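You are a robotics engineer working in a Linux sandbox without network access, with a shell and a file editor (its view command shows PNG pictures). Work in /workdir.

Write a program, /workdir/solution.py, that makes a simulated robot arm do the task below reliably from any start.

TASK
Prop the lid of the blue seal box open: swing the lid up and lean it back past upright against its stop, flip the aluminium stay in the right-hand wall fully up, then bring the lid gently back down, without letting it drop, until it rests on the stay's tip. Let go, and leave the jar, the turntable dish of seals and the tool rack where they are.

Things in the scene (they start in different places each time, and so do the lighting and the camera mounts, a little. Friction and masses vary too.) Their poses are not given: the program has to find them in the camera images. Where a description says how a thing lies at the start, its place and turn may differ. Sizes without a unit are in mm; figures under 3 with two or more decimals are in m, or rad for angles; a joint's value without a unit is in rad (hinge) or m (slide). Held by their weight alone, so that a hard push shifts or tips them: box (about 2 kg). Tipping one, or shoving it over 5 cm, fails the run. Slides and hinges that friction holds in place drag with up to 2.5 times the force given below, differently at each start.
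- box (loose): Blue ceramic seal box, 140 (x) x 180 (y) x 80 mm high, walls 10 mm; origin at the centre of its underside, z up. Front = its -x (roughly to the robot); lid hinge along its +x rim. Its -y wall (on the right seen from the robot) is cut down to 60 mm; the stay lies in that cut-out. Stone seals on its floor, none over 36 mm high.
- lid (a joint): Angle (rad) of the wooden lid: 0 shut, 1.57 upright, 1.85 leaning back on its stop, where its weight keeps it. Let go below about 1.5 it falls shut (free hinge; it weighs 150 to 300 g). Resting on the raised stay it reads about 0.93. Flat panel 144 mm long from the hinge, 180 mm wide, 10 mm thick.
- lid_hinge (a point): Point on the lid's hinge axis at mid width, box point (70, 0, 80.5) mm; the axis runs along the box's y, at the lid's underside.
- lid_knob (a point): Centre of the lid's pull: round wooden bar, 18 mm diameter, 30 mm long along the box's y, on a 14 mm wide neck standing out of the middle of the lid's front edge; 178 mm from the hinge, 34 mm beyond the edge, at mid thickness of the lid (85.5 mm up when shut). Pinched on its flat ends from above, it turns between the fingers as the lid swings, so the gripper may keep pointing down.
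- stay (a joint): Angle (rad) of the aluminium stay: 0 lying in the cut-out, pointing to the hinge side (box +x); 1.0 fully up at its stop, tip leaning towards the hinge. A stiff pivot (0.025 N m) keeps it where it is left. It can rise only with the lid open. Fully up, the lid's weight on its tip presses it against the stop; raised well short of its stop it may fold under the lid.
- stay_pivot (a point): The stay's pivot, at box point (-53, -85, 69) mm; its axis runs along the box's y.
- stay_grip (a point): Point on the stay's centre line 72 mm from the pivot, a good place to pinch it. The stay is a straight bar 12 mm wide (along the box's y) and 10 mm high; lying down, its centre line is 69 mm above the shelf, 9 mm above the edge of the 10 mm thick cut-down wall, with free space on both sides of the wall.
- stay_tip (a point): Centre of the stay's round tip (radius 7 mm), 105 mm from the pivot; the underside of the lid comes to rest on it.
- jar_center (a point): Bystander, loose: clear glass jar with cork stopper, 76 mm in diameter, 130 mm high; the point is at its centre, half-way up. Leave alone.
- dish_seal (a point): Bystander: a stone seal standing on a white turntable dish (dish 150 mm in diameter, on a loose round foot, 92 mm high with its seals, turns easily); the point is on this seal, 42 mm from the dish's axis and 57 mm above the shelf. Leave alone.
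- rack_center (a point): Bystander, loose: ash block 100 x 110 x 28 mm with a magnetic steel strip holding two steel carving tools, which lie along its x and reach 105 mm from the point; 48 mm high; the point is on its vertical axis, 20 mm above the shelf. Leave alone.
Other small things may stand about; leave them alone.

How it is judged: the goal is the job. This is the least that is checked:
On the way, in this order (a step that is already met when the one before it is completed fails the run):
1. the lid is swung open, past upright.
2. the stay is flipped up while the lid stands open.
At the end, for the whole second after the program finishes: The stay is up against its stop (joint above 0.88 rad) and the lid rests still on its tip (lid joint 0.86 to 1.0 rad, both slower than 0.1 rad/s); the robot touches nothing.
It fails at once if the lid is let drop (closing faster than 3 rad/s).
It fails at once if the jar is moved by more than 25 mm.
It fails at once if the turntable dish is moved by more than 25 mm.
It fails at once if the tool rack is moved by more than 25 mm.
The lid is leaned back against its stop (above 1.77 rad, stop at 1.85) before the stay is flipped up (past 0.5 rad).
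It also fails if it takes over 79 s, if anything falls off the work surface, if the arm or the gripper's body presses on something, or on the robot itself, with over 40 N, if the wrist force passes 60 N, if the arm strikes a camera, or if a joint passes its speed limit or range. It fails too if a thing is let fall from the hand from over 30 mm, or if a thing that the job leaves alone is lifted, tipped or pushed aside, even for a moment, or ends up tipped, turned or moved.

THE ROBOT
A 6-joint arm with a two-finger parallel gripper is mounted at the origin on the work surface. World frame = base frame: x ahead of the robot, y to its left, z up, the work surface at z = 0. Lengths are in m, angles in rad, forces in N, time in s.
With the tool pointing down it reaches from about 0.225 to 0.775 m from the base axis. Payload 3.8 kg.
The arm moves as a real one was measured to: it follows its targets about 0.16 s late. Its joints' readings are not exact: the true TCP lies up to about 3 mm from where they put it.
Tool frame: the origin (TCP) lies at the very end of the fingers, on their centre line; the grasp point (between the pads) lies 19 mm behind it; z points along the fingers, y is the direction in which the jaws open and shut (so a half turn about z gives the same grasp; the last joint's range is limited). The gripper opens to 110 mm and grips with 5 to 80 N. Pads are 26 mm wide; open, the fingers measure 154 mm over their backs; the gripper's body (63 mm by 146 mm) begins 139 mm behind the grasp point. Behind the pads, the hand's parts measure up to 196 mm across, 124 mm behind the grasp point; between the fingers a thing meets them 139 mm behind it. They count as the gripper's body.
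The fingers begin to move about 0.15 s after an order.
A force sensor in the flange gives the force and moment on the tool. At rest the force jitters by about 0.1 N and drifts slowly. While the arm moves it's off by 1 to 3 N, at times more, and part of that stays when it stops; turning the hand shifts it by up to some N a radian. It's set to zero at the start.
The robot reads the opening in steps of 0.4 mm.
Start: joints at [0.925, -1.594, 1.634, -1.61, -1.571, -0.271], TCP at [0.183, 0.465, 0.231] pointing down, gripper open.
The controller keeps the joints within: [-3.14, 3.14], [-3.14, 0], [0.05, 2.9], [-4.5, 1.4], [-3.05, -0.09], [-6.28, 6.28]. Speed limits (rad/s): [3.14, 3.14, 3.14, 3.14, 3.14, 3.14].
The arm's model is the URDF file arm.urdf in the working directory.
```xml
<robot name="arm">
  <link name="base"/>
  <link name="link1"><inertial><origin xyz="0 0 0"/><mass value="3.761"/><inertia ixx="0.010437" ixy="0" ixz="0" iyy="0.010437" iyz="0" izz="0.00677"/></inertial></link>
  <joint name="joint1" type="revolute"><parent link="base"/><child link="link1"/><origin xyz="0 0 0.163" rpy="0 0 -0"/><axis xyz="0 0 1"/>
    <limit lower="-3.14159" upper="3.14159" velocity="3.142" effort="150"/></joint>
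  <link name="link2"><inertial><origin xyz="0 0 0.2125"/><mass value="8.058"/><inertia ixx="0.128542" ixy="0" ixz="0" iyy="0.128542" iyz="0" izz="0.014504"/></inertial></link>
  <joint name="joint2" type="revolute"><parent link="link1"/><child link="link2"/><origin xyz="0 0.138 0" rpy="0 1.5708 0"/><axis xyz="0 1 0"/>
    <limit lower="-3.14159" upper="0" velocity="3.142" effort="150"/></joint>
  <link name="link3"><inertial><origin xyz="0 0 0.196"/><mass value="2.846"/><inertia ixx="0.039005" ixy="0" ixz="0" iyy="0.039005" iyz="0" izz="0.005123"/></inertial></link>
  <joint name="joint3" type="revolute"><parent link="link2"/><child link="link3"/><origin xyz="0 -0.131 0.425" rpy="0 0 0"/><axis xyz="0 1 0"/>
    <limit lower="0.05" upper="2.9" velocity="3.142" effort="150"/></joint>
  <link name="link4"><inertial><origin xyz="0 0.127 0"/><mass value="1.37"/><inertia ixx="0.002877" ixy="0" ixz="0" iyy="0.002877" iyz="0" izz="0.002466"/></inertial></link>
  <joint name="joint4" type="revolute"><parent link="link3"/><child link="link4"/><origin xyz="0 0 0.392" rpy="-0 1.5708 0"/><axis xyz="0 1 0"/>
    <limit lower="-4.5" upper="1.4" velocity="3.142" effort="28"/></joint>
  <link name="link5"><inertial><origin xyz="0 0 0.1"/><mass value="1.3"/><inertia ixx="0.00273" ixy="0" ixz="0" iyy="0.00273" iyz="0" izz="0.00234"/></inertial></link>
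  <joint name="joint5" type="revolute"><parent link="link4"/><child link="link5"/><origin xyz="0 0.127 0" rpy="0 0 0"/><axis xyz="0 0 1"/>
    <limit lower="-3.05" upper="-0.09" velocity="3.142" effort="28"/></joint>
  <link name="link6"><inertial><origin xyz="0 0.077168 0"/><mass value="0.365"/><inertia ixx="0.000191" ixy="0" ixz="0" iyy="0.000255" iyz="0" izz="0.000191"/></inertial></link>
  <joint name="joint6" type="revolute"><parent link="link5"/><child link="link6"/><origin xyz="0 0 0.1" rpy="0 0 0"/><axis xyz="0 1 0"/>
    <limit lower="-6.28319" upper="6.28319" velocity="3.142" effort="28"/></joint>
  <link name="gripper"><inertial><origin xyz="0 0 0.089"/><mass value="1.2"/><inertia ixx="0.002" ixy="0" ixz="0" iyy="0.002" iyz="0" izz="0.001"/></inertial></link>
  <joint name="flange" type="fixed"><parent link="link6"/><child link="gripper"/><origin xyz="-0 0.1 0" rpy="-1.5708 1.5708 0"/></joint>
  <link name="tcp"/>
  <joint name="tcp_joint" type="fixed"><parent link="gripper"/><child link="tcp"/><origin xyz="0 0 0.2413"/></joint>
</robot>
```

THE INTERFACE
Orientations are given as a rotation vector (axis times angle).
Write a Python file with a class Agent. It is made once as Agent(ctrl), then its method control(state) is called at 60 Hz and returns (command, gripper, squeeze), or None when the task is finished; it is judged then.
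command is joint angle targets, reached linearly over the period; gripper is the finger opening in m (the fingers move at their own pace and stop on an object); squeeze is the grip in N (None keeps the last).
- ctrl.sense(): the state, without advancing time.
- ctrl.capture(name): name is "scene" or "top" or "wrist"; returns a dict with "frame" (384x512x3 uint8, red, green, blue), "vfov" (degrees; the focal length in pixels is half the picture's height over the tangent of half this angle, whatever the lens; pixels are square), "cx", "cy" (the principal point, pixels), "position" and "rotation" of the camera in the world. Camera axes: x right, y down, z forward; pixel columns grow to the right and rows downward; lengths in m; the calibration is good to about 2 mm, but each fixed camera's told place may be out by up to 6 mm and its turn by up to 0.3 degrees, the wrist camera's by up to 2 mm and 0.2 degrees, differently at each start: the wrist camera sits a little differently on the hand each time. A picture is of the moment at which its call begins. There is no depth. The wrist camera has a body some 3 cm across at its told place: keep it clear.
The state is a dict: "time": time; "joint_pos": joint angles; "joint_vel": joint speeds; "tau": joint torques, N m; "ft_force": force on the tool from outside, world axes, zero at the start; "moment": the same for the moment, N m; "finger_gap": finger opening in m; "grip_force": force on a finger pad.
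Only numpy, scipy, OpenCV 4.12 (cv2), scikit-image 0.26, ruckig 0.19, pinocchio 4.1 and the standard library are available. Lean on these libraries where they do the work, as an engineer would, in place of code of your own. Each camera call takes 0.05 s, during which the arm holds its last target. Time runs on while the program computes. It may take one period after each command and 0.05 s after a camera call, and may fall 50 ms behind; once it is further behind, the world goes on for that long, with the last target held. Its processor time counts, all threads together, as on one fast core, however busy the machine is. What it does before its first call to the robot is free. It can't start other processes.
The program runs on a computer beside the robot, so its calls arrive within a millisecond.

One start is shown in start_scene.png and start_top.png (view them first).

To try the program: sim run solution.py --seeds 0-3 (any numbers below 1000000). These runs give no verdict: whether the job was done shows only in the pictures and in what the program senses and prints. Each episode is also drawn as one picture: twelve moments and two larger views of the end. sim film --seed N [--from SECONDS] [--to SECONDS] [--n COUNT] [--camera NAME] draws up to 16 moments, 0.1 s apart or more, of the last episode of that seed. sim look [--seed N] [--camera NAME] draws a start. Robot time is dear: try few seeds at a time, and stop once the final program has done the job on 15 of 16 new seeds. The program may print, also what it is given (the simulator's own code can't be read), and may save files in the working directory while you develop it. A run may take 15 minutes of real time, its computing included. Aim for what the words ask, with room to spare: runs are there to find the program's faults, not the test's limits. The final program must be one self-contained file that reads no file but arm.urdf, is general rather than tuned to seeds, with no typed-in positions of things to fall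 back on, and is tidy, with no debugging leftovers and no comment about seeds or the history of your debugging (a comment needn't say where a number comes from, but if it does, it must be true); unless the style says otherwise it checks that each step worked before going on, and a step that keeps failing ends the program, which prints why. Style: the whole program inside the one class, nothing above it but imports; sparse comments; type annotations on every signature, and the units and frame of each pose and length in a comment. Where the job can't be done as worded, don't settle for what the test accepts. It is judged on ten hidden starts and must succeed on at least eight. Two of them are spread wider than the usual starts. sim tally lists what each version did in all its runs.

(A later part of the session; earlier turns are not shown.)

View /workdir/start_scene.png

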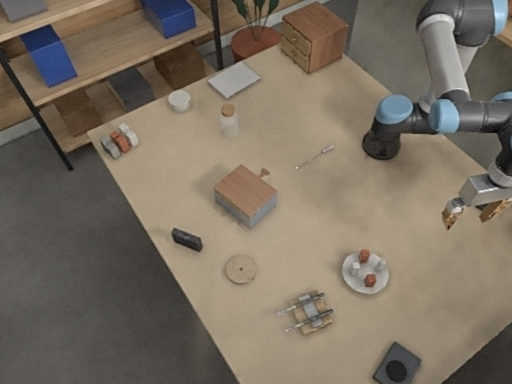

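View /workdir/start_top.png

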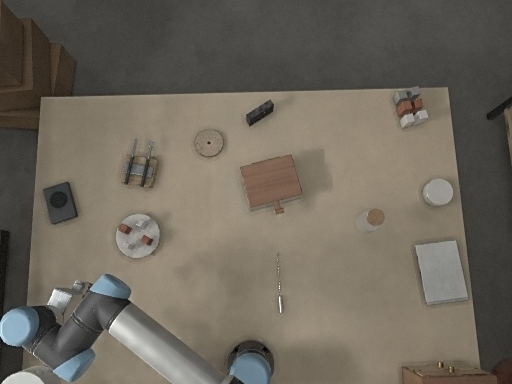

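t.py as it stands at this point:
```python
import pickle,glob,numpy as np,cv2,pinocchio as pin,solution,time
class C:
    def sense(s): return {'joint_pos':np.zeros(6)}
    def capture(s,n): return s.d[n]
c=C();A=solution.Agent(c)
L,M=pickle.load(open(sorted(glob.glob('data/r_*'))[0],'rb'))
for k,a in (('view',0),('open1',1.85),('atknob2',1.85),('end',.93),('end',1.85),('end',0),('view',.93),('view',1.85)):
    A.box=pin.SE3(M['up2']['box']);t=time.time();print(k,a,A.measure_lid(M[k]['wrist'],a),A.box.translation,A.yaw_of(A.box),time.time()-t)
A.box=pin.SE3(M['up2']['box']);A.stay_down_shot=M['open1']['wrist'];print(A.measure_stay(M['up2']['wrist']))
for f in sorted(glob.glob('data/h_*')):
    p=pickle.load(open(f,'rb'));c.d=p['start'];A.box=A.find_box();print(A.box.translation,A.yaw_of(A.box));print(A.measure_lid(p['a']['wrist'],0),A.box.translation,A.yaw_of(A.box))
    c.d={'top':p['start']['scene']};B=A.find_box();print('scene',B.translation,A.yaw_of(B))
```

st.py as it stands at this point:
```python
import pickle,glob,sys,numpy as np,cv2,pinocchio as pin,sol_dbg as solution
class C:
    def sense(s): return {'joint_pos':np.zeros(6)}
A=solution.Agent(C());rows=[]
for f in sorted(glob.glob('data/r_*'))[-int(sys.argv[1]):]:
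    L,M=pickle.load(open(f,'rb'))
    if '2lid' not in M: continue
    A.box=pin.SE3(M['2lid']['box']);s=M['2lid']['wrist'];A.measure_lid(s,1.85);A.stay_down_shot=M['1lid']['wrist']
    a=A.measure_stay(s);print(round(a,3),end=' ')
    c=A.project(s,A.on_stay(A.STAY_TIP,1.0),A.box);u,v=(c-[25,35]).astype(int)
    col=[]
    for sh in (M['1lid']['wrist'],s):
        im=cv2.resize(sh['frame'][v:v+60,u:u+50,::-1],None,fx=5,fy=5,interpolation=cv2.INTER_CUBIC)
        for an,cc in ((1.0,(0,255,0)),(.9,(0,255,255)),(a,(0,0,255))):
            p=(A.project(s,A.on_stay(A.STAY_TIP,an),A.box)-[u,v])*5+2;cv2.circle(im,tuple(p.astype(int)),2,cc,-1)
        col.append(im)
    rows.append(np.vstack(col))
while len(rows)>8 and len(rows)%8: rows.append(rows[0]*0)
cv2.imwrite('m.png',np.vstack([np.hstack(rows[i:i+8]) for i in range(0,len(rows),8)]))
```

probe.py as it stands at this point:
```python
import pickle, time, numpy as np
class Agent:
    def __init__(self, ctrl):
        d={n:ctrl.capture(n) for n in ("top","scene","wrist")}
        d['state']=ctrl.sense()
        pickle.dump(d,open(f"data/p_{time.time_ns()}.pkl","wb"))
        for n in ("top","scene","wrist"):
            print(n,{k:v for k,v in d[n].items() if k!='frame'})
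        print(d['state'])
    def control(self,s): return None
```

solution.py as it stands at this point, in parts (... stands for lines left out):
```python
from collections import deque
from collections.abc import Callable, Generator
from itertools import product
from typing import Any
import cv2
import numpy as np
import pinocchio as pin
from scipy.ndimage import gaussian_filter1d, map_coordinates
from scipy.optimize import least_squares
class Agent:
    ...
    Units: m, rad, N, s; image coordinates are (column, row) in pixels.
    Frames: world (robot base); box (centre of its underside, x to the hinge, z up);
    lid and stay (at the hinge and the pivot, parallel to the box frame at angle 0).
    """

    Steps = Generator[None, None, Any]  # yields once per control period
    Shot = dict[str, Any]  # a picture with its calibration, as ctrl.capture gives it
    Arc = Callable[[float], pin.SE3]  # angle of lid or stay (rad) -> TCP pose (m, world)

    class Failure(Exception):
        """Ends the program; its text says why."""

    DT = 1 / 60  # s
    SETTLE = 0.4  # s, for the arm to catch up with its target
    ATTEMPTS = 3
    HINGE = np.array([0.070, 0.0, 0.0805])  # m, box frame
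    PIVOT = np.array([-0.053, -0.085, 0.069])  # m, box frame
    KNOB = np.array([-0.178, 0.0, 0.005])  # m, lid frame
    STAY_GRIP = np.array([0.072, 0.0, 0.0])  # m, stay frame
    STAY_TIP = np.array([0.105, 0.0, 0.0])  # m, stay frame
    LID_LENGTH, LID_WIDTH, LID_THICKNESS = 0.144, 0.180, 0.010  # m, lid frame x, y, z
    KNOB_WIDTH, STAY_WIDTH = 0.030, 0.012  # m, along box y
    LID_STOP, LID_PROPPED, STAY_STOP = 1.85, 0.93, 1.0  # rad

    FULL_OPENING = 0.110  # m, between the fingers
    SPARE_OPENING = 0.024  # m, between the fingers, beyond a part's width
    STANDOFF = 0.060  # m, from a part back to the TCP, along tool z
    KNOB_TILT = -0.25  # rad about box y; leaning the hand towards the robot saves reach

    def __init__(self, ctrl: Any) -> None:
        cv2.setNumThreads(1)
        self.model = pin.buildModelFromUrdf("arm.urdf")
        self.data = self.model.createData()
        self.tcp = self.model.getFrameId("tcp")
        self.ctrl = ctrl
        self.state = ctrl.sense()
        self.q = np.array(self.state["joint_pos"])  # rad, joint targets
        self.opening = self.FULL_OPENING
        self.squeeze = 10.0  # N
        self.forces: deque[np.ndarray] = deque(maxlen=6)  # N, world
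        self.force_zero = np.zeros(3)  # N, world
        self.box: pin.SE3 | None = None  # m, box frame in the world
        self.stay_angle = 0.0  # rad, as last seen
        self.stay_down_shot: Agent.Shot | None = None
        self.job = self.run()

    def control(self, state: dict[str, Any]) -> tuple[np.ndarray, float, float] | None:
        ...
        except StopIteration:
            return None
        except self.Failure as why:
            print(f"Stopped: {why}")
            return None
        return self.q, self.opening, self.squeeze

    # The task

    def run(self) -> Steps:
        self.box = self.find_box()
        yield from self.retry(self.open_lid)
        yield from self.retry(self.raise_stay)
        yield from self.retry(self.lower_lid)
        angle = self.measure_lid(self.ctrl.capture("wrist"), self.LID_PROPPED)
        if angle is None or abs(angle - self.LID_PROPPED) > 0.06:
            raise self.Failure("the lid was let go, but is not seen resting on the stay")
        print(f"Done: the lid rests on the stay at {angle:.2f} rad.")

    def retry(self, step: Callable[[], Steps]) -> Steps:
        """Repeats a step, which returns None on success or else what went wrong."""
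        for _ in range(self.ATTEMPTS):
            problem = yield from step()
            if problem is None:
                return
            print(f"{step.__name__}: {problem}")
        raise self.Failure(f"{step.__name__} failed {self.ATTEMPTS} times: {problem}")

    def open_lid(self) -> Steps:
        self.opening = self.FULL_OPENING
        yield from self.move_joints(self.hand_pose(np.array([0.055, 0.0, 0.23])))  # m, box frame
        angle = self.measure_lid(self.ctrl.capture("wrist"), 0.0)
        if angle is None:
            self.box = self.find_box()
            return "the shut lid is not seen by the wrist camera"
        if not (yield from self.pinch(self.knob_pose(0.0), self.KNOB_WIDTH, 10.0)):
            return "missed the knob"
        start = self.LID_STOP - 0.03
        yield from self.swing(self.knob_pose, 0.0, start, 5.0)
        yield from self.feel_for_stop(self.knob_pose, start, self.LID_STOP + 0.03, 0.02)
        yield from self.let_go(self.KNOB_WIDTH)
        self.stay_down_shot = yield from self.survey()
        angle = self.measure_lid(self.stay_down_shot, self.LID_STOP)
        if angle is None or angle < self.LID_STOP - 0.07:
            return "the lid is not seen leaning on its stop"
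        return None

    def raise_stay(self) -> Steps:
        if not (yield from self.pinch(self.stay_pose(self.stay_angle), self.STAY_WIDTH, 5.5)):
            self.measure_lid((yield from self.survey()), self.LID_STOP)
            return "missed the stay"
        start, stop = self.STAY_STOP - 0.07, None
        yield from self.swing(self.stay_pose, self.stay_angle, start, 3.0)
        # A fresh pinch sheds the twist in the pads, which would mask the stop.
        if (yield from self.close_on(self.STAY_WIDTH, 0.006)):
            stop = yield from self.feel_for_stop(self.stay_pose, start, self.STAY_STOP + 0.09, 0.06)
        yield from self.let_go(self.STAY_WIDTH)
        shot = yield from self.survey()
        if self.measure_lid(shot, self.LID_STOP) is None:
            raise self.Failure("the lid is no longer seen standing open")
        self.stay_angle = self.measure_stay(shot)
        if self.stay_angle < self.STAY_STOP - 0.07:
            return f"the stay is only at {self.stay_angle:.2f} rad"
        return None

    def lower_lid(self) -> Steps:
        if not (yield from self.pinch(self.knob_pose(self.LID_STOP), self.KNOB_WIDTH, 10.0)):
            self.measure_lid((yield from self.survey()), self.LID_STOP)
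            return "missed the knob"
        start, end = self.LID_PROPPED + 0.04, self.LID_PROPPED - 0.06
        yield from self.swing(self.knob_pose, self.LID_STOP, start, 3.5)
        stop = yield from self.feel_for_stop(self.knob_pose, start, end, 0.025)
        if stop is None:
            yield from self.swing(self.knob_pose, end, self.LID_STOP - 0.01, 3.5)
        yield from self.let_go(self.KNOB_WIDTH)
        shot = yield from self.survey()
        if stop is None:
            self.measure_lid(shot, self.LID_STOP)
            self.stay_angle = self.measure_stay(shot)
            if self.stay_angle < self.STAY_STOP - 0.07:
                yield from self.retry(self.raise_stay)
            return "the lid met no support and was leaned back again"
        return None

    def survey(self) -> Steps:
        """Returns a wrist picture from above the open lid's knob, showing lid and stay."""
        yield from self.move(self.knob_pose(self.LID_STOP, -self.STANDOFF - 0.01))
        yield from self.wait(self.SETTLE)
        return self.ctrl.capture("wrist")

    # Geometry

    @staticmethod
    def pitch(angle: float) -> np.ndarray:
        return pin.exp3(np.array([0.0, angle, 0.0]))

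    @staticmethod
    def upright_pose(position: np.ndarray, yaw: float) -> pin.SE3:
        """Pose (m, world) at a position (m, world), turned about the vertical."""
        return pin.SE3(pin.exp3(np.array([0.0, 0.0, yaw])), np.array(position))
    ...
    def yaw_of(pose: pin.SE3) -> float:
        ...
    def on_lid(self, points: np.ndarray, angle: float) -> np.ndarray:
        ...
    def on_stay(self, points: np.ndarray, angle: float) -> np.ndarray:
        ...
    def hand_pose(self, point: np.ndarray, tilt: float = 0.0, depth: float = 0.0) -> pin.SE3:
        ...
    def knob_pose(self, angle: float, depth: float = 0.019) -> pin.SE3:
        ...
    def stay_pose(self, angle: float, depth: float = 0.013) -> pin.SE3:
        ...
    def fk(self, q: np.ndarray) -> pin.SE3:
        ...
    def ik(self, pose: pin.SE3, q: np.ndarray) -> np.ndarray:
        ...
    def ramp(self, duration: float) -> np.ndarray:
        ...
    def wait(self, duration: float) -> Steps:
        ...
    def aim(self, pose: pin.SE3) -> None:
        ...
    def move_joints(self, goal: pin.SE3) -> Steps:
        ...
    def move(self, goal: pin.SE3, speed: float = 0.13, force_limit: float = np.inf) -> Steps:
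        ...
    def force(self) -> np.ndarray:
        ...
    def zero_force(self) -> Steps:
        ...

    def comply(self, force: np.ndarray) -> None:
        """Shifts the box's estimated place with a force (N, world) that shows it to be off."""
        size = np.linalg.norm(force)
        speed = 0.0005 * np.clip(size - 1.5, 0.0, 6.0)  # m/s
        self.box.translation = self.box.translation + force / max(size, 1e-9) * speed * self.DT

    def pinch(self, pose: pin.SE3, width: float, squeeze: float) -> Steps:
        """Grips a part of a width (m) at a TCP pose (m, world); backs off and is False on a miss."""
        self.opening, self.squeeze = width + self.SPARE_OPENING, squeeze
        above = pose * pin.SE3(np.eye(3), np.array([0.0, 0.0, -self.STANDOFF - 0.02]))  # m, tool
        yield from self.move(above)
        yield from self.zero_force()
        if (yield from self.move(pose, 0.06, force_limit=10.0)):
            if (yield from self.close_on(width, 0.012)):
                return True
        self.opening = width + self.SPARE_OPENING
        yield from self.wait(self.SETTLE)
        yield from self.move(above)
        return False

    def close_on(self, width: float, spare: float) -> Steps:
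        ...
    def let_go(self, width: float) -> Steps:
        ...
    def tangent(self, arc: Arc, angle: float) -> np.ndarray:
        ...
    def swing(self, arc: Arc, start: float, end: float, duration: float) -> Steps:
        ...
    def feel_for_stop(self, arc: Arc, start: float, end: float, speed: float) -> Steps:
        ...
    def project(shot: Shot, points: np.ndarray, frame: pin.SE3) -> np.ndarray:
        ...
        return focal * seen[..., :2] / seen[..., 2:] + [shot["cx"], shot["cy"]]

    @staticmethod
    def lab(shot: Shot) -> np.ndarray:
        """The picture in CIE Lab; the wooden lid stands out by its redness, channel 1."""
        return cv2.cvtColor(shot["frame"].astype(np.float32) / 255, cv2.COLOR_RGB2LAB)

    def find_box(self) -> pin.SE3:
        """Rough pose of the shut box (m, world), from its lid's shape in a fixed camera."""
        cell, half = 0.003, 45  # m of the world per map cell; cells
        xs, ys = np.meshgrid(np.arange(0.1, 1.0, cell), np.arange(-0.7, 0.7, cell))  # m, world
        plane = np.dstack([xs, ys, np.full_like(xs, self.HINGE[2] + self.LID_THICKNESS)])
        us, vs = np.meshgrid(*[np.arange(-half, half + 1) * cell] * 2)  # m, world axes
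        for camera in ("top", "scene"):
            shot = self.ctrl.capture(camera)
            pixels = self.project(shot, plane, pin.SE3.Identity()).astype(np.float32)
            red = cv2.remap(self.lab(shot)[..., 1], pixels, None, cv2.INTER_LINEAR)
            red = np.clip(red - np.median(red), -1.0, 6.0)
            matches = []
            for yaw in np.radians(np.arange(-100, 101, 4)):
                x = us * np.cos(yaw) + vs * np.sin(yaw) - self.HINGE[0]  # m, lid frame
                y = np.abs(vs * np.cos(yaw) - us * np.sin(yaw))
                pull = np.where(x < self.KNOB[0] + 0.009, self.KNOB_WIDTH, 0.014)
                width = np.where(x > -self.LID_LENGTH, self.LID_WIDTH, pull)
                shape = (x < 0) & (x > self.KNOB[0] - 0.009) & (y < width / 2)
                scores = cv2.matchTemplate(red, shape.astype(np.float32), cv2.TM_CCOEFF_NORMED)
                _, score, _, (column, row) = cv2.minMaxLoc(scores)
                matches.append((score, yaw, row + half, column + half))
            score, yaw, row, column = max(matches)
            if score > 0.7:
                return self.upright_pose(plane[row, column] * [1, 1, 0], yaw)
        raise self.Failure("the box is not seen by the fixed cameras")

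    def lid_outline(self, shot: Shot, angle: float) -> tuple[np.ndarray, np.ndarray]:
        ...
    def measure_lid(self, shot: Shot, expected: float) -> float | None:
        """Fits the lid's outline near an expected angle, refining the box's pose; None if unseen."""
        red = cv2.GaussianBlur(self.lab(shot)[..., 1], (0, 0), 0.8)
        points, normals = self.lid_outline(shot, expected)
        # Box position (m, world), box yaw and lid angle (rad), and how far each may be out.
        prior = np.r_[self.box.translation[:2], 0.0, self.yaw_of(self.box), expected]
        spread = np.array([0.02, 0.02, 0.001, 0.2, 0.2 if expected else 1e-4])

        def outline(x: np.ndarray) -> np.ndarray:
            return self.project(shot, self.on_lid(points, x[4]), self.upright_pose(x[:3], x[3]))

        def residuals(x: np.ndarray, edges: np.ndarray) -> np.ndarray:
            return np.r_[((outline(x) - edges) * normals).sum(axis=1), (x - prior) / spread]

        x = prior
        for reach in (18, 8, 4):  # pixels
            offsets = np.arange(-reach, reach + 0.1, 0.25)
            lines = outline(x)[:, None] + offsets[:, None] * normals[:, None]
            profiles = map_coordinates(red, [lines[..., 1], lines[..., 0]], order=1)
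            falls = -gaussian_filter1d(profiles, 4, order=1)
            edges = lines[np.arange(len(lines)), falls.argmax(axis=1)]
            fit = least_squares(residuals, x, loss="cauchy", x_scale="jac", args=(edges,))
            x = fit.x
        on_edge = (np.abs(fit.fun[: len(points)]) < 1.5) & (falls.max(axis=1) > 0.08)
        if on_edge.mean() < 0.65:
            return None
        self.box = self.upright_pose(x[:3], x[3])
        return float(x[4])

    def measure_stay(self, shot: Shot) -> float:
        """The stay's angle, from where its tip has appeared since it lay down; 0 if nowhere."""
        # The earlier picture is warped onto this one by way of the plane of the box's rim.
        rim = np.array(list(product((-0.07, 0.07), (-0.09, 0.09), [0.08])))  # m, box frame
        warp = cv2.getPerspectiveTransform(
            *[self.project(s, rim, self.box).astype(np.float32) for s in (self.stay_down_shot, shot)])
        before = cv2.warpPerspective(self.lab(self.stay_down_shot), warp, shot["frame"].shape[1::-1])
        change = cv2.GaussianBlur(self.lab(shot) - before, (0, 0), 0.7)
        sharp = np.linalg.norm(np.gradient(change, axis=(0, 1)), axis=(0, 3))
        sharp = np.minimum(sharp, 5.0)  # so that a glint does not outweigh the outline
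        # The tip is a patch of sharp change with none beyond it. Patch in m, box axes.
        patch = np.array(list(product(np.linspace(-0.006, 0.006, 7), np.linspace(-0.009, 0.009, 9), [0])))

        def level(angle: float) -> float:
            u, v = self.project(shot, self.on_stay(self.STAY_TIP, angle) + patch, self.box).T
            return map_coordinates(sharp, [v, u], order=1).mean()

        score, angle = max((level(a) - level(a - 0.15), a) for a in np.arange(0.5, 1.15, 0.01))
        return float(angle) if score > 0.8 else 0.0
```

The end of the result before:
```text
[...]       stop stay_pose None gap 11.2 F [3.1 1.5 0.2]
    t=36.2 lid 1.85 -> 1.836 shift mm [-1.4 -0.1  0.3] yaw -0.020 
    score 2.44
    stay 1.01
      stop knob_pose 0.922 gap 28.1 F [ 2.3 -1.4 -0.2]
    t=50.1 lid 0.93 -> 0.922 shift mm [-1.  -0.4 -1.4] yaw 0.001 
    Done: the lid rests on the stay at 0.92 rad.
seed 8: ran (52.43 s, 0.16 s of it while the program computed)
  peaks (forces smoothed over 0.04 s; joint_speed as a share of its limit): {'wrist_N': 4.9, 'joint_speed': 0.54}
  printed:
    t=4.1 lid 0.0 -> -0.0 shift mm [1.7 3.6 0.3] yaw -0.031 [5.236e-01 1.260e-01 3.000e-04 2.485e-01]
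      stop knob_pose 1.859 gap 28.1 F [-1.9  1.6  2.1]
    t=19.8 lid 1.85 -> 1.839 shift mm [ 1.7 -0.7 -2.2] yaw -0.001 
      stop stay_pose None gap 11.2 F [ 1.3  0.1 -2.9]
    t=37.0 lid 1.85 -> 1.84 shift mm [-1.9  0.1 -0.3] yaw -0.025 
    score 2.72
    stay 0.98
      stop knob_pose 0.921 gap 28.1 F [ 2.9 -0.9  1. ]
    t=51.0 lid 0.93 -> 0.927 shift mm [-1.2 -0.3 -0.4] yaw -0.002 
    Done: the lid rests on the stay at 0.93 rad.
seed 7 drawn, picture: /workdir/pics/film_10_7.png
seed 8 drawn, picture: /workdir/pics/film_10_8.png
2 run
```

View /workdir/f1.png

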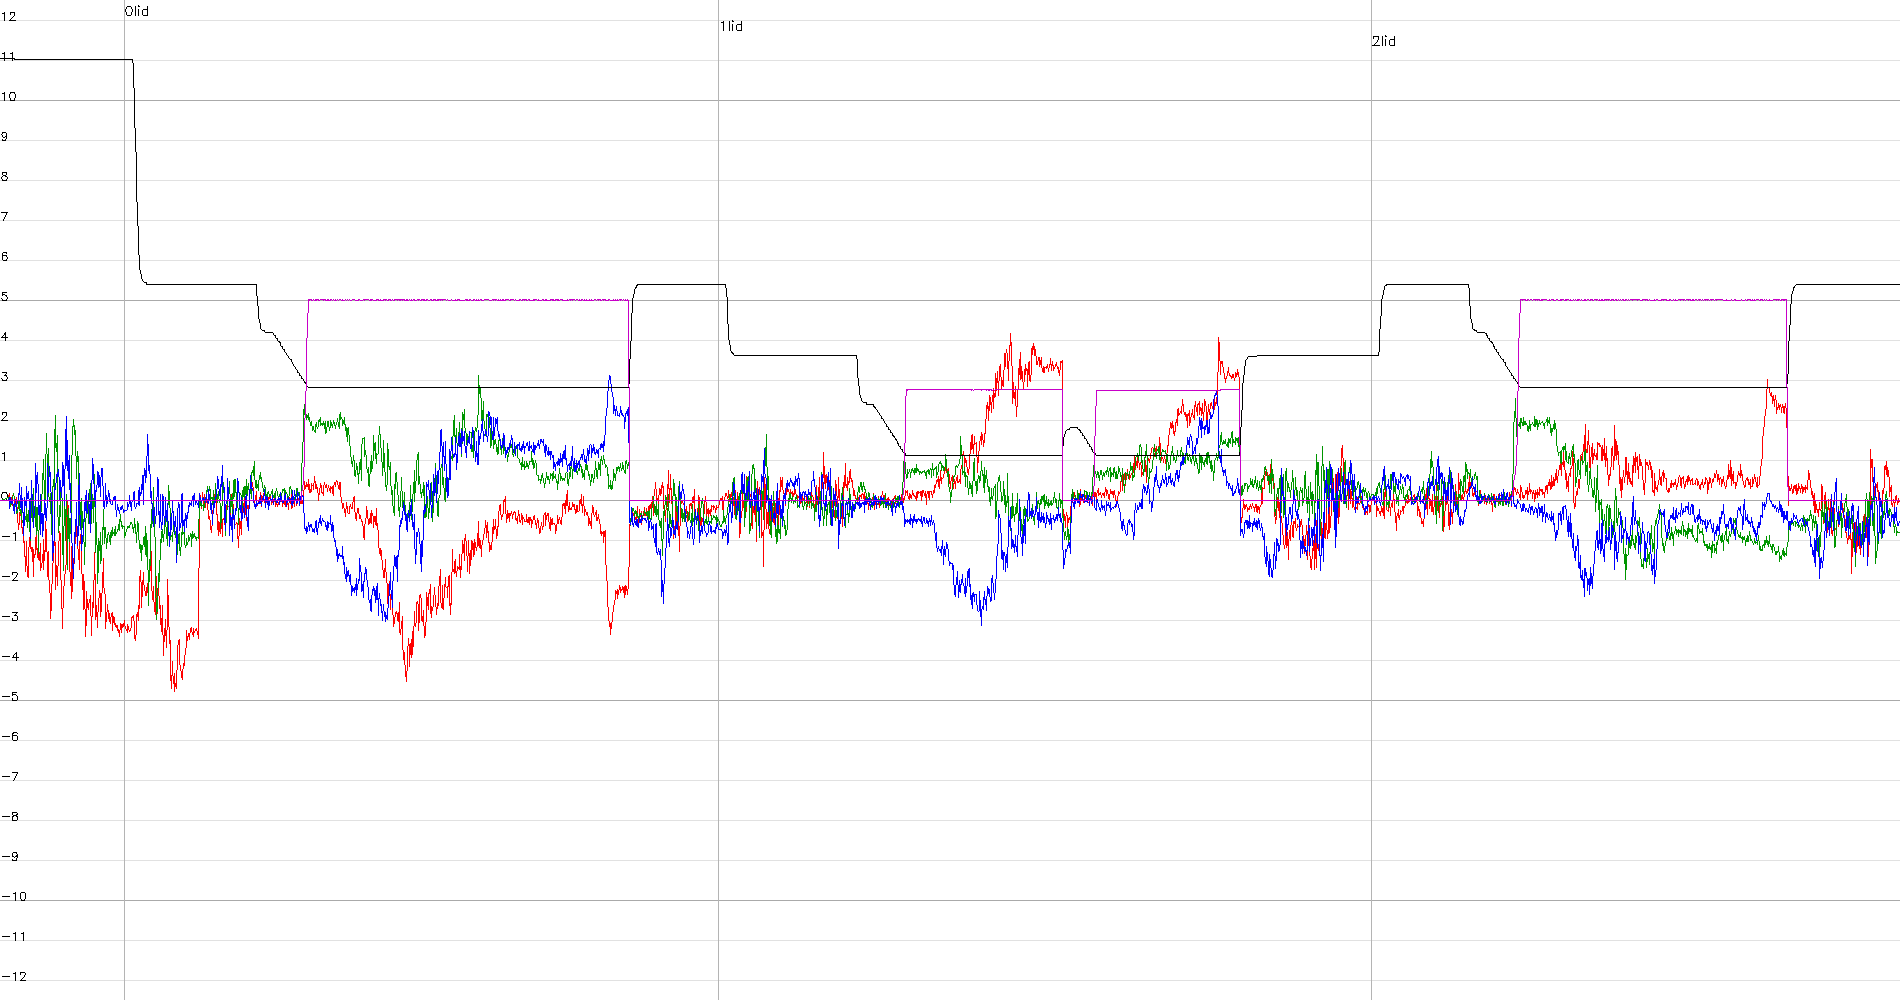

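```bash
cd /workdir; python - <<'E'
s=open('solution.py').read()
def rep(a,b):
    global s
    assert s.count(a)==1,a
    s=s.replace(a,b)
i=s.index("    # The task");j=s.index("    # Geometry")
s=s[:i]+'''    # The task

    def run(self) -> Steps:
        self.box = self.find_box()
        yield from self.retry(self.grip_shut_lid)
        yield from self.open_lid()
        yield from self.retry(self.raise_stay)
        yield from self.retry(self.lower_lid)
        angle = self.measure_lid((yield from self.survey()), self.LID_PROPPED)
        if angle is None or abs(angle - self.LID_PROPPED) > 0.06:
            raise self.Failure("the lid was let go, but is not seen resting on the stay")
        print(f"Done: the lid rests on the stay at {angle:.2f} rad.")

    def retry(self, step: Callable[[], Steps]) -> Steps:
        """Repeats a step, which returns None on success or else what went wrong."""
        for _ in range(self.ATTEMPTS):
            problem = yield from step()
            if problem is None:
                return
            print(f"{step.__name__}: {problem}")
        raise self.Failure(f"{step.__name__} failed {self.ATTEMPTS} times: {problem}")

    def grip_shut_lid(self) -> Steps:
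        self.opening = self.FULL_OPENING
        yield from self.move_joints(self.hand_pose(self.SHUT_VIEW))
        if self.measure_lid(self.ctrl.capture("wrist"), 0.0) is None:
            self.box = self.find_box(("wrist", "scene"))
            return "the shut lid is not seen where it was expected"
        if not (yield from self.pinch(self.knob_pose(0.0), self.KNOB_WIDTH, self.KNOB_SQUEEZE)):
            return "missed the knob"
        return None

    def open_lid(self) -> Steps:
        near = self.LID_STOP - 0.03
        yield from self.swing(self.knob_pose, 0.0, near, 5.0)
        if not self.holds(self.KNOB_WIDTH):
            raise self.Failure("the knob slipped out while opening the lid")
        felt = yield from self.feel_for_stop(near, self.LID_STOP + 0.03, 0.02)
        yield from self.let_go(self.KNOB_WIDTH)
        self.stay_down_shot = yield from self.survey()
        angle = self.measure_lid(self.stay_down_shot, self.LID_STOP)
        if not (felt if angle is None else angle > self.LID_STOP - 0.07):
            raise self.Failure("the lid does not lean on its stop")

    def raise_stay(self) -> Steps:
        pose = self.stay_pose(self.stay_angle)
        held = yield from self.pinch(pose, self.STAY_WIDTH, self.STAY_SQUEEZE)
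        if held:
            # The light pinch limits the force of the overtravel that seats the stay on its stop.
            yield from self.swing(self.stay_pose, self.stay_angle, self.STAY_STOP + 0.05, 3.5)
            yield from self.let_go(self.STAY_WIDTH)
        if (yield from self.stay_is_up()):
            return None
        return f"the stay is only at {self.stay_angle:.2f} rad" if held else "missed the stay"

    def lower_lid(self) -> Steps:
        pose = self.knob_pose(self.LID_STOP)
        if not (yield from self.pinch(pose, self.KNOB_WIDTH, self.KNOB_SQUEEZE)):
            self.measure_lid((yield from self.survey()), self.LID_STOP)
            return "missed the knob"
        near, lowest = self.LID_PROPPED + 0.04, self.LID_PROPPED - 0.06
        yield from self.swing(self.knob_pose, self.LID_STOP, near, 3.5)
        if not self.holds(self.KNOB_WIDTH):
            raise self.Failure("the knob slipped out while lowering the lid")
        if (yield from self.feel_for_stop(near, lowest, 0.025)):
            yield from self.let_go(self.KNOB_WIDTH)
            return None
        yield from self.swing(self.knob_pose, lowest, self.LID_STOP - 0.01, 3.5)
        yield from self.let_go(self.KNOB_WIDTH)
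        if not (yield from self.stay_is_up()):
            yield from self.retry(self.raise_stay)
        return "the lid met no support and was leaned back again"

    def stay_is_up(self) -> Steps:
        """Looks at the open box, updating its pose and the stay's angle."""
        shot = yield from self.survey()
        self.measure_lid(shot, self.LID_STOP)
        self.stay_angle = self.measure_stay(shot)
        return self.stay_angle > self.STAY_STOP - 0.07

    def survey(self) -> Steps:
        """Returns a wrist picture from above the open lid's knob, showing lid and stay."""
        yield from self.move(self.knob_pose(self.LID_STOP, -0.07))
        yield from self.wait(self.SETTLE)
        return self.ctrl.capture("wrist")

'''+s[j:]
i=s.index("    def pinch(");j=s.index("    # Vision")
s=s[:i]+'''    def backed_off(self, pose: pin.SE3) -> pin.SE3:
        """A TCP pose (m, world) drawn back along tool z."""
        return pose * pin.SE3(np.eye(3), np.array([0.0, 0.0, -self.STANDOFF]))

    def pinch(self, pose: pin.SE3, width: float, squeeze: float) -> Steps:
        """Grips a part of a width (m) at a TCP pose (m, world), or backs off and returns False."""
        self.opening, self.squeeze = width + self.SPARE_OPENING, squeeze
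        yield from self.move(self.backed_off(pose))
        yield from self.zero_force()
        if (yield from self.move(pose, 0.06, force_limit=10.0)):
            yield from self.close_on(width)
            if self.holds(width):
                return True
        self.opening = width + self.SPARE_OPENING
        yield from self.wait(self.SETTLE)
        yield from self.move(self.backed_off(pose))
        return False

    def close_on(self, width: float) -> Steps:
        """Closes slowly on a part of a width (m), centring the hand on it by feel."""
        self.opening = width + 0.6 * self.SPARE_OPENING
        yield from self.zero_force()
        pose = self.box.actInv(self.fk(self.q))  # m, box frame
        across = self.box.rotation[:, 1].copy()
        while self.opening > width - 0.006:
            self.opening -= 0.015 * self.DT
            self.comply(across * (self.force() @ across))
            self.aim(self.box * pose)
            yield
        self.opening = 0.0
        yield from self.wait(self.SETTLE)

    def holds(self, width: float) -> bool:
        """Whether the fingers press on a part of a width (m)."""
        fits = abs(self.state["finger_gap"] - width) < 0.005
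        return fits and self.state["grip_force"] > 0.5 * self.squeeze

    def let_go(self, width: float) -> Steps:
        """Releases a part of a width (m) and backs off."""
        self.opening = width + self.SPARE_OPENING
        yield from self.wait(0.6)
        if self.state["finger_gap"] < width + 0.5 * self.SPARE_OPENING:
            raise self.Failure("the fingers did not open")
        yield from self.move(self.backed_off(self.fk(self.q)), 0.09)

    @staticmethod
    def tangent(arc: Arc, angle: float) -> np.ndarray:
        """Unit direction (world) in which the held point moves as the angle grows."""
        step = arc(angle + 1e-3, 0.0).translation - arc(angle, 0.0).translation
        return step / np.linalg.norm(step)

    def swing(self, arc: Arc, start: float, end: float, duration: float) -> Steps:
        """Carries the held part between two angles, giving way to forces across its arc."""
        for angle in start + (end - start) * self.ramp(duration):
            force, along = self.force(), self.tangent(arc, angle)
            if np.linalg.norm(force) > 25.0:
                raise self.Failure("the part being swung is jammed")
            self.comply(force - along * (force @ along))
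            self.aim(arc(angle))
            yield
        yield from self.wait(self.SETTLE)

    def feel_for_stop(self, start: float, end: float, speed: float) -> Steps:
        """Creeps the held lid between two angles (speed in rad/s); True once it meets something."""
        sign = np.sign(end - start)
        angles = np.arange(start, end, sign * speed * self.DT)
        resistance = []  # N, against the motion
        for i, angle in enumerate(angles):
            resistance.append(-sign * self.force() @ self.tangent(self.knob_pose, angle))
            touched = resistance[-1] > min(np.median(resistance[-90:]) + 1.3, 4.0)
            # On contact the target goes back to where the trailing arm is.
            self.aim(self.knob_pose(angles[max(i - 10, 0)] if touched else angle))
            yield
            if touched:
                break
        yield from self.wait(self.SETTLE)
        return touched

'''+s[j:]
rep("    Arc = Callable[[float], pin.SE3]  # angle of lid or stay (rad) -> TCP pose (m, world)","    Arc = Callable[..., pin.SE3]  # knob_pose or stay_pose")
rep("    STANDOFF = 0.060  # m, from a part back to the TCP, along tool z\n","""    STANDOFF = 0.080  # m, along tool z, before and after a pinch
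    SHUT_VIEW = np.array([0.055, 0.0, 0.23])  # m, box frame; TCP place for viewing the shut lid
    KNOB_SQUEEZE, STAY_SQUEEZE = 10.0, 6.0  # N
""")
rep("self.squeeze = 10.0  # N","self.squeeze = self.KNOB_SQUEEZE")
rep("def find_box(self) ->","def find_box(self, cameras: tuple[str, ...]) ->")
rep("from its lid's shape in a fixed camera.","from the first camera to show its lid's shape.")
rep('for camera in ("top", "scene"):','for camera in cameras:')
rep("self.box = self.find_box()",'self.box = self.find_box(("top", "scene"))')
rep('''            red = cv2.remap(self.lab(shot)[..., 1], pixels, None, cv2.INTER_LINEAR)
            red = np.clip(red - np.median(red), -1.0, 6.0)
''','''            red = self.lab(shot)[..., 1]
            red = cv2.remap(np.clip(red - np.median(red), -1, 6), pixels, None, cv2.INTER_LINEAR)
''')
rep('"the box is not seen by the fixed cameras"','f"the box is not seen by the cameras {cameras}"')
rep("for reach in (18, 8, 4):  # pixels","for reach in (14, 8, 4) if expected else (28, 14, 8, 4):  # pixels")
open('solution.py','w').write(s)
E
cat > mk.sh <<'E'
sed -e 's/        return float(angle) if score/        print("score",round(score,2),end=" ");return float(angle) if score/' -e 's/^        if on_edge.mean/        self.q_=on_edge.mean()\n&/' -e 's/^            if score > 0.7/            print("coarse",camera,round(score,2))\n&/' solution.py > sol_dbg.py
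cat sol_dbg.py wrap.txt > dev.py
E
python - <<'E'
s=open('wrap.txt').read()
s=s.replace("shift mm","q {self.q_:.2f} shift mm").replace("def feel_for_stop(self,arc,*a)","def feel_for_stop(self,*a)").replace("feel_for_stop(arc,*a)","feel_for_stop(*a)").replace("arc.__name__,r if r is None else round(r,3)","r,self.ang().round(3)")
s=s.replace("    def control(self,s):","""    def ang(self):
        p=self.box.actInv(self.fk(self.q)*pin.SE3(np.eye(3),np.array([0,0,-.019]))).translation-self.HINGE
        return np.arctan2(p[2],-p[0])-np.arctan2(.005,.178)
    def control(self,s):""")
open('wrap.txt','w').write(s)
E
sh mk.sh
cat > t.py <<'E'
import pickle,glob,numpy as np,cv2,pinocchio as pin,sol_dbg as solution,time
class C:
    def sense(s): return {'joint_pos':np.zeros(6)}
    def capture(s,n): return s.d[n]
c=C();A=solution.Agent(c);rng=np.random.default_rng(0)
R=[pickle.load(open(f,'rb'))[1] for f in sorted(glob.glob('data/r_*'))[1:]]
for M in R:
    for k,a,d,dy in (('0lid',0,.025,.08),('1lid',1.85,.008,.04),('3lid',.93,.008,.04)):
        A.box=pin.SE3(M[k]['box']);a0=A.measure_lid(M[k]['wrist'],a);B=A.box.copy();q=A.q_;none=0;e=[0]
        for _ in range(20):
            A.box=B*A.upright_pose(np.r_[rng.uniform(-d,d,2),0],rng.uniform(-dy,dy))
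            r=A.measure_lid(M[k]['wrist'],a)
            if r is None: none+=1
            else: e.append(np.linalg.norm(A.box.translation-B.translation))
        print(k,round(q,2),'none',none,'maxerr mm',round(max(e)*1e3,1),end=' | ')
        if a==0:
            c.d={'wrist':M[k]['wrist']};W=A.find_box(('wrist',));print((B.actInv(W).translation*1e3).round(0))
    print()
for i,j in ((1,3),(2,3),(1,4),(2,4)):
  if np.abs(R[i]['1lid']['box']-R[j]['1lid']['box']).max()<.01:
    A.box=pin.SE3(R[i]['1lid']['box']);A.stay_down_shot=R[j]['1lid']['wrist'];print('down',A.measure_stay(R[i]['1lid']['wrist']))
for f in sorted(glob.glob('data/h_*')):
    p=pickle.load(open(f,'rb'));c.d=p['start']
    for n in('top','scene'): B=A.find_box((n,));print(B.translation,A.yaw_of(B))
E
python t.py
```

```text
0lid 1.0 none 0 maxerr mm 0.1 | coarse wrist 0.98
[ 2. -1. -1.]
1lid 1.0 none 0 maxerr mm 0.1 | 3lid 1.0 none 0 maxerr mm 0.1 | 
0lid 1.0 none 0 maxerr mm 0.0 | coarse wrist 0.97
[ 0.  1. -0.]
1lid 1.0 none 0 maxerr mm 0.1 | 3lid 1.0 none 0 maxerr mm 0.2 | 
0lid 1.0 none 0 maxerr mm 0.1 | coarse wrist 0.96
[ 1.  0. -2.]
1lid 1.0 none 0 maxerr mm 0.1 | 3lid 1.0 none 0 maxerr mm 0.1 | 
0lid 1.0 none 0 maxerr mm 0.0 | coarse wrist 0.97
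[ 0.  1. -0.]
1lid 1.0 none 0 maxerr mm 0.1 | 3lid 1.0 none 0 maxerr mm 0.1 | 
0lid 1.0 none 0 maxerr mm 0.1 | coarse wrist 0.95
[-1. -1. -0.]
1lid 0.97 none 0 maxerr mm 0.1 | 3lid 1.0 none 0 maxerr mm 0.1 | 
score 0.06 down 0.0
coarse top 0.96
[0.544 0.221 0.   ] 0.9075712110370514
coarse scene 0.95
[0.556 0.215 0.   ] 0.9075712110370514
coarse top 0.97
[0.553 0.059 0.   ] 0.06981317007977318
coarse scene 0.96
[0.547 0.068 0.   ] 0.06981317007977318
```

```bash
cd /workdir; sed -i 's/self.LID_PROPPED + 0.04, self/self.LID_PROPPED + 0.03, self/' solution.py; sh mk.sh; cat > kin.py <<'E'
import numpy as np,solution,io,contextlib
from multiprocessing import Pool
def go(p):
    st=dict(joint_pos=np.array([0.925,-1.594,1.634,-1.61,-1.571,-0.271]),ft_force=np.zeros(3),finger_gap=.11,grip_force=10)
    class C:
        def sense(s):return st
        def capture(s,n):return None
    class A(solution.Agent):
        def find_box(s,c):return s.upright_pose(np.array([p[0],p[1],0]),p[2])
        def measure_lid(s,sh,e):return e
        def measure_stay(s,sh):return 1.
        def holds(s,w):return True
        def feel_for_stop(s,a,b,v):
            yield from super().feel_for_stop(a,(a+b)/2,v);return True
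    a=A(C());Q=[];o=io.StringIO()
    with contextlib.redirect_stdout(o):
        while (r:=a.control(st)) is not None:Q.append(r[0])
    Q=np.array(Q)
    return p,o.getvalue().strip(),len(Q)/60,(np.abs(np.diff(Q,axis=0)).max()*60 if len(Q)>1 else 0),(Q[:,2].max() if len(Q) else 0)
P=[(r*np.cos(b),r*np.sin(b),b+y) for r in(.40,.45,.55,.68,.72,.75) for b in(-.5,0,.5) for y in(-1,0,1)]
for p,o,t,v,e in Pool(4).map(go,P): print(round(np.hypot(*p[:2]),2),np.round(p,2),o[:50],round(t),round(v,2),round(e,2))
E
OMP_NUM_THREADS=1 python kin.py
```

```bash
cd /workdir; sim run dev.py --seeds 100-103; python st.py 4
```

```text
0.4 [ 0.35 -0.19 -1.5 ] Done: the lid rests on the stay at 0.93 rad. 45 1.7 2.51
0.4 [ 0.35 -0.19 -0.5 ] Done: the lid rests on the stay at 0.93 rad. 46 1.7 2.59
0.4 [ 0.35 -0.19  0.5 ] Done: the lid rests on the stay at 0.93 rad. 47 1.7 2.34
0.4 [ 0.4  0.  -1. ] Done: the lid rests on the stay at 0.93 rad. 45 1.7 2.51
0.4 [0.4 0.  0. ] Done: the lid rests on the stay at 0.93 rad. 46 1.7 2.59
0.4 [0.4 0.  1. ] Done: the lid rests on the stay at 0.93 rad. 47 1.7 2.34
0.4 [ 0.35  0.19 -0.5 ] Done: the lid rests on the stay at 0.93 rad. 45 1.7 2.51
0.4 [0.35 0.19 0.5 ] Done: the lid rests on the stay at 0.93 rad. 46 1.7 2.59
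0.4 [0.35 0.19 1.5 ] Done: the lid rests on the stay at 0.93 rad. 47 1.7 2.34
0.45 [ 0.39 -0.22 -1.5 ] Done: the lid rests on the stay at 0.93 rad. 45 1.7 2.43
0.45 [ 0.39 -0.22 -0.5 ] Done: the lid rests on the stay at 0.93 rad. 46 1.7 2.53
0.45 [ 0.39 -0.22  0.5 ] Done: the lid rests on the stay at 0.93 rad. 47 1.7 2.25
0.45 [ 0.45  0.   -1.  ] Done: the lid rests on the stay at 0.93 rad. 45 1.7 2.43
0.45 [0.45 0.   0.  ] Done: the lid rests on the stay at 0.93 rad. 46 1.7 2.53
0.45 [0.45 0.   1.  ] Done: the lid rests on the stay at 0.93 rad. 47 1.7 2.25
0.45 [ 0.39  0.22 -0.5 ] Done: the lid rests on the stay at 0.93 rad. 45 1.7 2.43
0.45 [0.39 0.22 0.5 ] Done: the lid rests on the stay at 0.93 rad. 46 1.7 2.53
0.45 [0.39 0.22 1.5 ] Done: the lid rests on the stay at 0.93 rad. 47 1.7 2.25
0.55 [ 0.48 -0.26 -1.5 ] Done: the lid rests on the stay at 0.93 rad. 45 1.69 2.24
0.55 [ 0.48 -0.26 -0.5 ] Done: the lid rests on the stay at 0.93 rad. 46 1.7 2.34
0.55 [ 0.48 -0.26  0.5 ] Done: the lid rests on the stay at 0.93 rad. 47 1.7 2.04
0.55 [ 0.55  0.   -1.  ] Done: the lid rests on the stay at 0.93 rad. 45 1.69 2.24
0.55 [0.55 0.   0.  ] Done: the lid rests on the stay at 0.93 rad. 46 1.7 2.34
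0.55 [0.55 0.   1.  ] Done: the lid rests on the stay at 0.93 rad. 47 1.7 2.04
0.55 [ 0.48  0.26 -0.5 ] Done: the lid rests on the stay at 0.93 rad. 45 1.69 2.24
0.55 [0.48 0.26 0.5 ] Done: the lid rests on the stay at 0.93 rad. 46 1.7 2.34
0.55 [0.48 0.26 1.5 ] Done: the lid rests on the stay at 0.93 rad. 47 1.7 2.04
0.68 [ 0.6  -0.33 -1.5 ] Done: the lid rests on the stay at 0.93 rad. 45 1.7 1.92
0.68 [ 0.6  -0.33 -0.5 ] Done: the lid rests on the stay at 0.93 rad. 46 1.7 2.03
0.68 [ 0.6  -0.33  0.5 ] Done: the lid rests on the stay at 0.93 rad. 47 1.7 1.71
0.68 [ 0.68  0.   -1.  ] Done: the lid rests on the stay at 0.93 rad. 45 1.7 1.92
0.68 [0.68 0.   0.  ] Done: the lid rests on the stay at 0.93 rad. 46 1.7 2.03
0.68 [0.68 0.   1.  ] Done: the lid rests on the stay at 0.93 rad. 47 1.7 1.71
0.68 [ 0.6   0.33 -0.5 ] Done: the lid rests on the stay at 0.93 rad. 45 1.7 1.92
0.68 [0.6  0.33 0.5 ] Done: the lid rests on the stay at 0.93 rad. 46 1.7 2.03
0.68 [0.6  0.33 1.5 ] Done: the lid rests on the stay at 0.93 rad. 47 1.7 1.71
0.72 [ 0.63 -0.35 -1.5 ] Done: the lid rests on the stay at 0.93 rad. 45 1.7 1.81
0.72 [ 0.63 -0.35 -0.5 ] Done: the lid rests on the stay at 0.93 rad. 46 1.7 1.92
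0.72 [ 0.63 -0.35  0.5 ] Done: the lid rests on the stay at 0.93 rad. 47 1.7 1.63
0.72 [ 0.72  0.   -1.  ] Done: the lid rests on the stay at 0.93 rad. 45 1.7 1.81
0.72 [0.72 0.   0.  ] Done: the lid rests on the stay at 0.93 rad. 46 1.7 1.92
0.72 [0.72 0.   1.  ] Done: the lid rests on the stay at 0.93 rad. 47 1.7 1.63
0.72 [ 0.63  0.35 -0.5 ] Done: the lid rests on the stay at 0.93 rad. 45 1.7 1.81
0.72 [0.63 0.35 0.5 ] Done: the lid rests on the stay at 0.93 rad. 46 1.7 1.92
0.72 [0.63 0.35 1.5 ] Done: the lid rests on the stay at 0.93 rad. 47 1.7 1.63
0.75 [ 0.66 -0.36 -1.5 ] Done: the lid rests on the stay at 0.93 rad. 45 1.7 1.72
0.75 [ 0.66 -0.36 -0.5 ] Done: the lid rests on the stay at 0.93 rad. 46 1.7 1.84
0.75 [ 0.66 -0.36  0.5 ] Done: the lid rests on the stay at 0.93 rad. 47 1.7 1.63
0.75 [ 0.75  0.   -1.  ] Done: the lid rests on the stay at 0.93 rad. 45 1.7 1.72
0.75 [0.75 0.   0.  ] Done: the lid rests on the stay at 0.93 rad. 46 1.7 1.84
0.75 [0.75 0.   1.  ] Done: the lid rests on the stay at 0.93 rad. 47 1.7 1.63
0.75 [ 0.66  0.36 -0.5 ] Done: the lid rests on the stay at 0.93 rad. 45 1.7 1.72
0.75 [0.66 0.36 0.5 ] Done: the lid rests on the stay at 0.93 rad. 46 1.7 1.84
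0.75 [0.66 0.36 1.5 ] Done: the lid rests on the stay at 0.93 rad. 47 1.7 1.63
```

```text
seed 100: ran (47.2 s, 0.17 s of it while the program computed)
  peaks (forces smoothed over 0.04 s; joint_speed as a share of its limit): {'wrist_N': 4.32, 'joint_speed': 0.53}
  printed:
    coarse top 0.96
    t=3.4 lid 0.0 -> -0.0 q 1.00 shift mm [-0.9  8.8  0.1] yaw -0.017 [ 5.520e-01 -1.170e-02  1.000e-04 -7.152e-01]
      stop True 1.858 gap 28.1 F [-2.5  1.4  2.5]
    t=19.3 lid 1.85 -> 1.839 q 1.00 shift mm [ 1.6  0.4 -2.3] yaw -0.002 
    t=32.4 lid 1.85 -> 1.842 q 1.00 shift mm [-1.6  1.1 -0.6] yaw -0.017 
    score 2.06 stay 0.99
      stop True 0.93 gap 28.1 F [ 1.4 -1.8  0.5]
    t=45.9 lid 0.93 -> 0.937 q 1.00 shift mm [-1.2  0.7  0.1] yaw 0.004 
    Done: the lid rests on the stay at 0.94 rad.
seed 101: ran (48.37 s, 0.17 s of it while the program computed)
  peaks (forces smoothed over 0.04 s; joint_speed as a share of its limit): {'wrist_N': 5.0, 'joint_speed': 0.54}
  printed:
    coarse top 0.97
    t=4.3 lid 0.0 -> 0.0 q 1.00 shift mm [3.1 0.3 1.2] yaw 0.002 [0.5946 0.0907 0.0012 0.491 ]
      stop True 1.86 gap 28.1 F [-2.7  1.3  3.3]
    t=20.4 lid 1.85 -> 1.838 q 1.00 shift mm [ 2.2 -0.7 -2.9] yaw -0.001 
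    t=33.5 lid 1.85 -> 1.837 q 1.00 shift mm [-1.  -0.2 -0.4] yaw -0.015 
    score 2.38 stay 0.99
      stop True 0.928 gap 28.1 F [ 2.1 -0.5 -0.3]
    t=47.0 lid 0.93 -> 0.936 q 1.00 shift mm [-2.  -0.5  0.2] yaw -0.003 
    Done: the lid rests on the stay at 0.94 rad.
seed 102: ran (47.68 s, 0.18 s of it while the program computed)
  peaks (forces smoothed over 0.04 s; joint_speed as a share of its limit): {'wrist_N': 4.36, 'joint_speed': 0.53}
  printed:
    coarse top 0.97
    t=3.5 lid 0.0 -> -0.0 q 1.00 shift mm [-1.3 -6.1 -0.8] yaw -0.018 [ 0.5973  0.03   -0.0008 -0.4371]
      stop True 1.857 gap 28.1 F [-2.3  1.1  2.2]
    t=19.4 lid 1.85 -> 1.837 q 1.00 shift mm [ 2.5  0.1 -2.8] yaw -0.001 
    t=32.6 lid 1.85 -> 1.837 q 1.00 shift mm [-1.3  0.4 -0.5] yaw -0.016 
    score 1.89 stay 1.0
      stop True 0.922 gap 28.1 F [ 2.6 -2.1  0.2]
    t=46.3 lid 0.93 -> 0.927 q 1.00 shift mm [-1.3  0.  -0.8] yaw 0.003 
    Done: the lid rests on the stay at 0.93 rad.
seed 103: ran (48.13 s, 0.16 s of it while the program computed)
  peaks (forces smoothed over 0.04 s; joint_speed as a share of its limit): {'wrist_N': 4.42, 'joint_speed': 0.54}
  printed:
    coarse top 0.97
    t=4.2 lid 0.0 -> -0.0 q 1.00 shift mm [  2.8 -10.7   0.1] yaw 0.021 [ 5.768e-01 -9.870e-02  1.000e-04  2.110e-02]
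      stop True 1.859 gap 28.1 F [-2.1  1.   2.7]
    t=20.1 lid 1.85 -> 1.841 q 1.00 shift mm [ 1.9  0.5 -2.4] yaw -0.003 
    t=33.3 lid 1.85 -> 1.839 q 1.00 shift mm [-0.8  0.9 -0.3] yaw -0.013 
    score 2.4 stay 0.99
      stop True 0.928 gap 28.1 F [ 1.5 -1.3  0.6]
    t=46.8 lid 0.93 -> 0.935 q 1.00 shift mm [-1.4  0.8 -0.6] yaw -0.000 
    Done: the lid rests on the stay at 0.94 rad.
seed 100 drawn, picture: /workdir/pics/film_14_100.png
seed 101 drawn, picture: /workdir/pics/film_14_101.png
seed 102 drawn, picture: /workdir/pics/film_14_102.png
seed 103 drawn, picture: /workdir/pics/film_14_103.png
4 run
score 1.89 1.0 score 2.38 0.99 score 2.06 0.99 score 2.4 0.99
```

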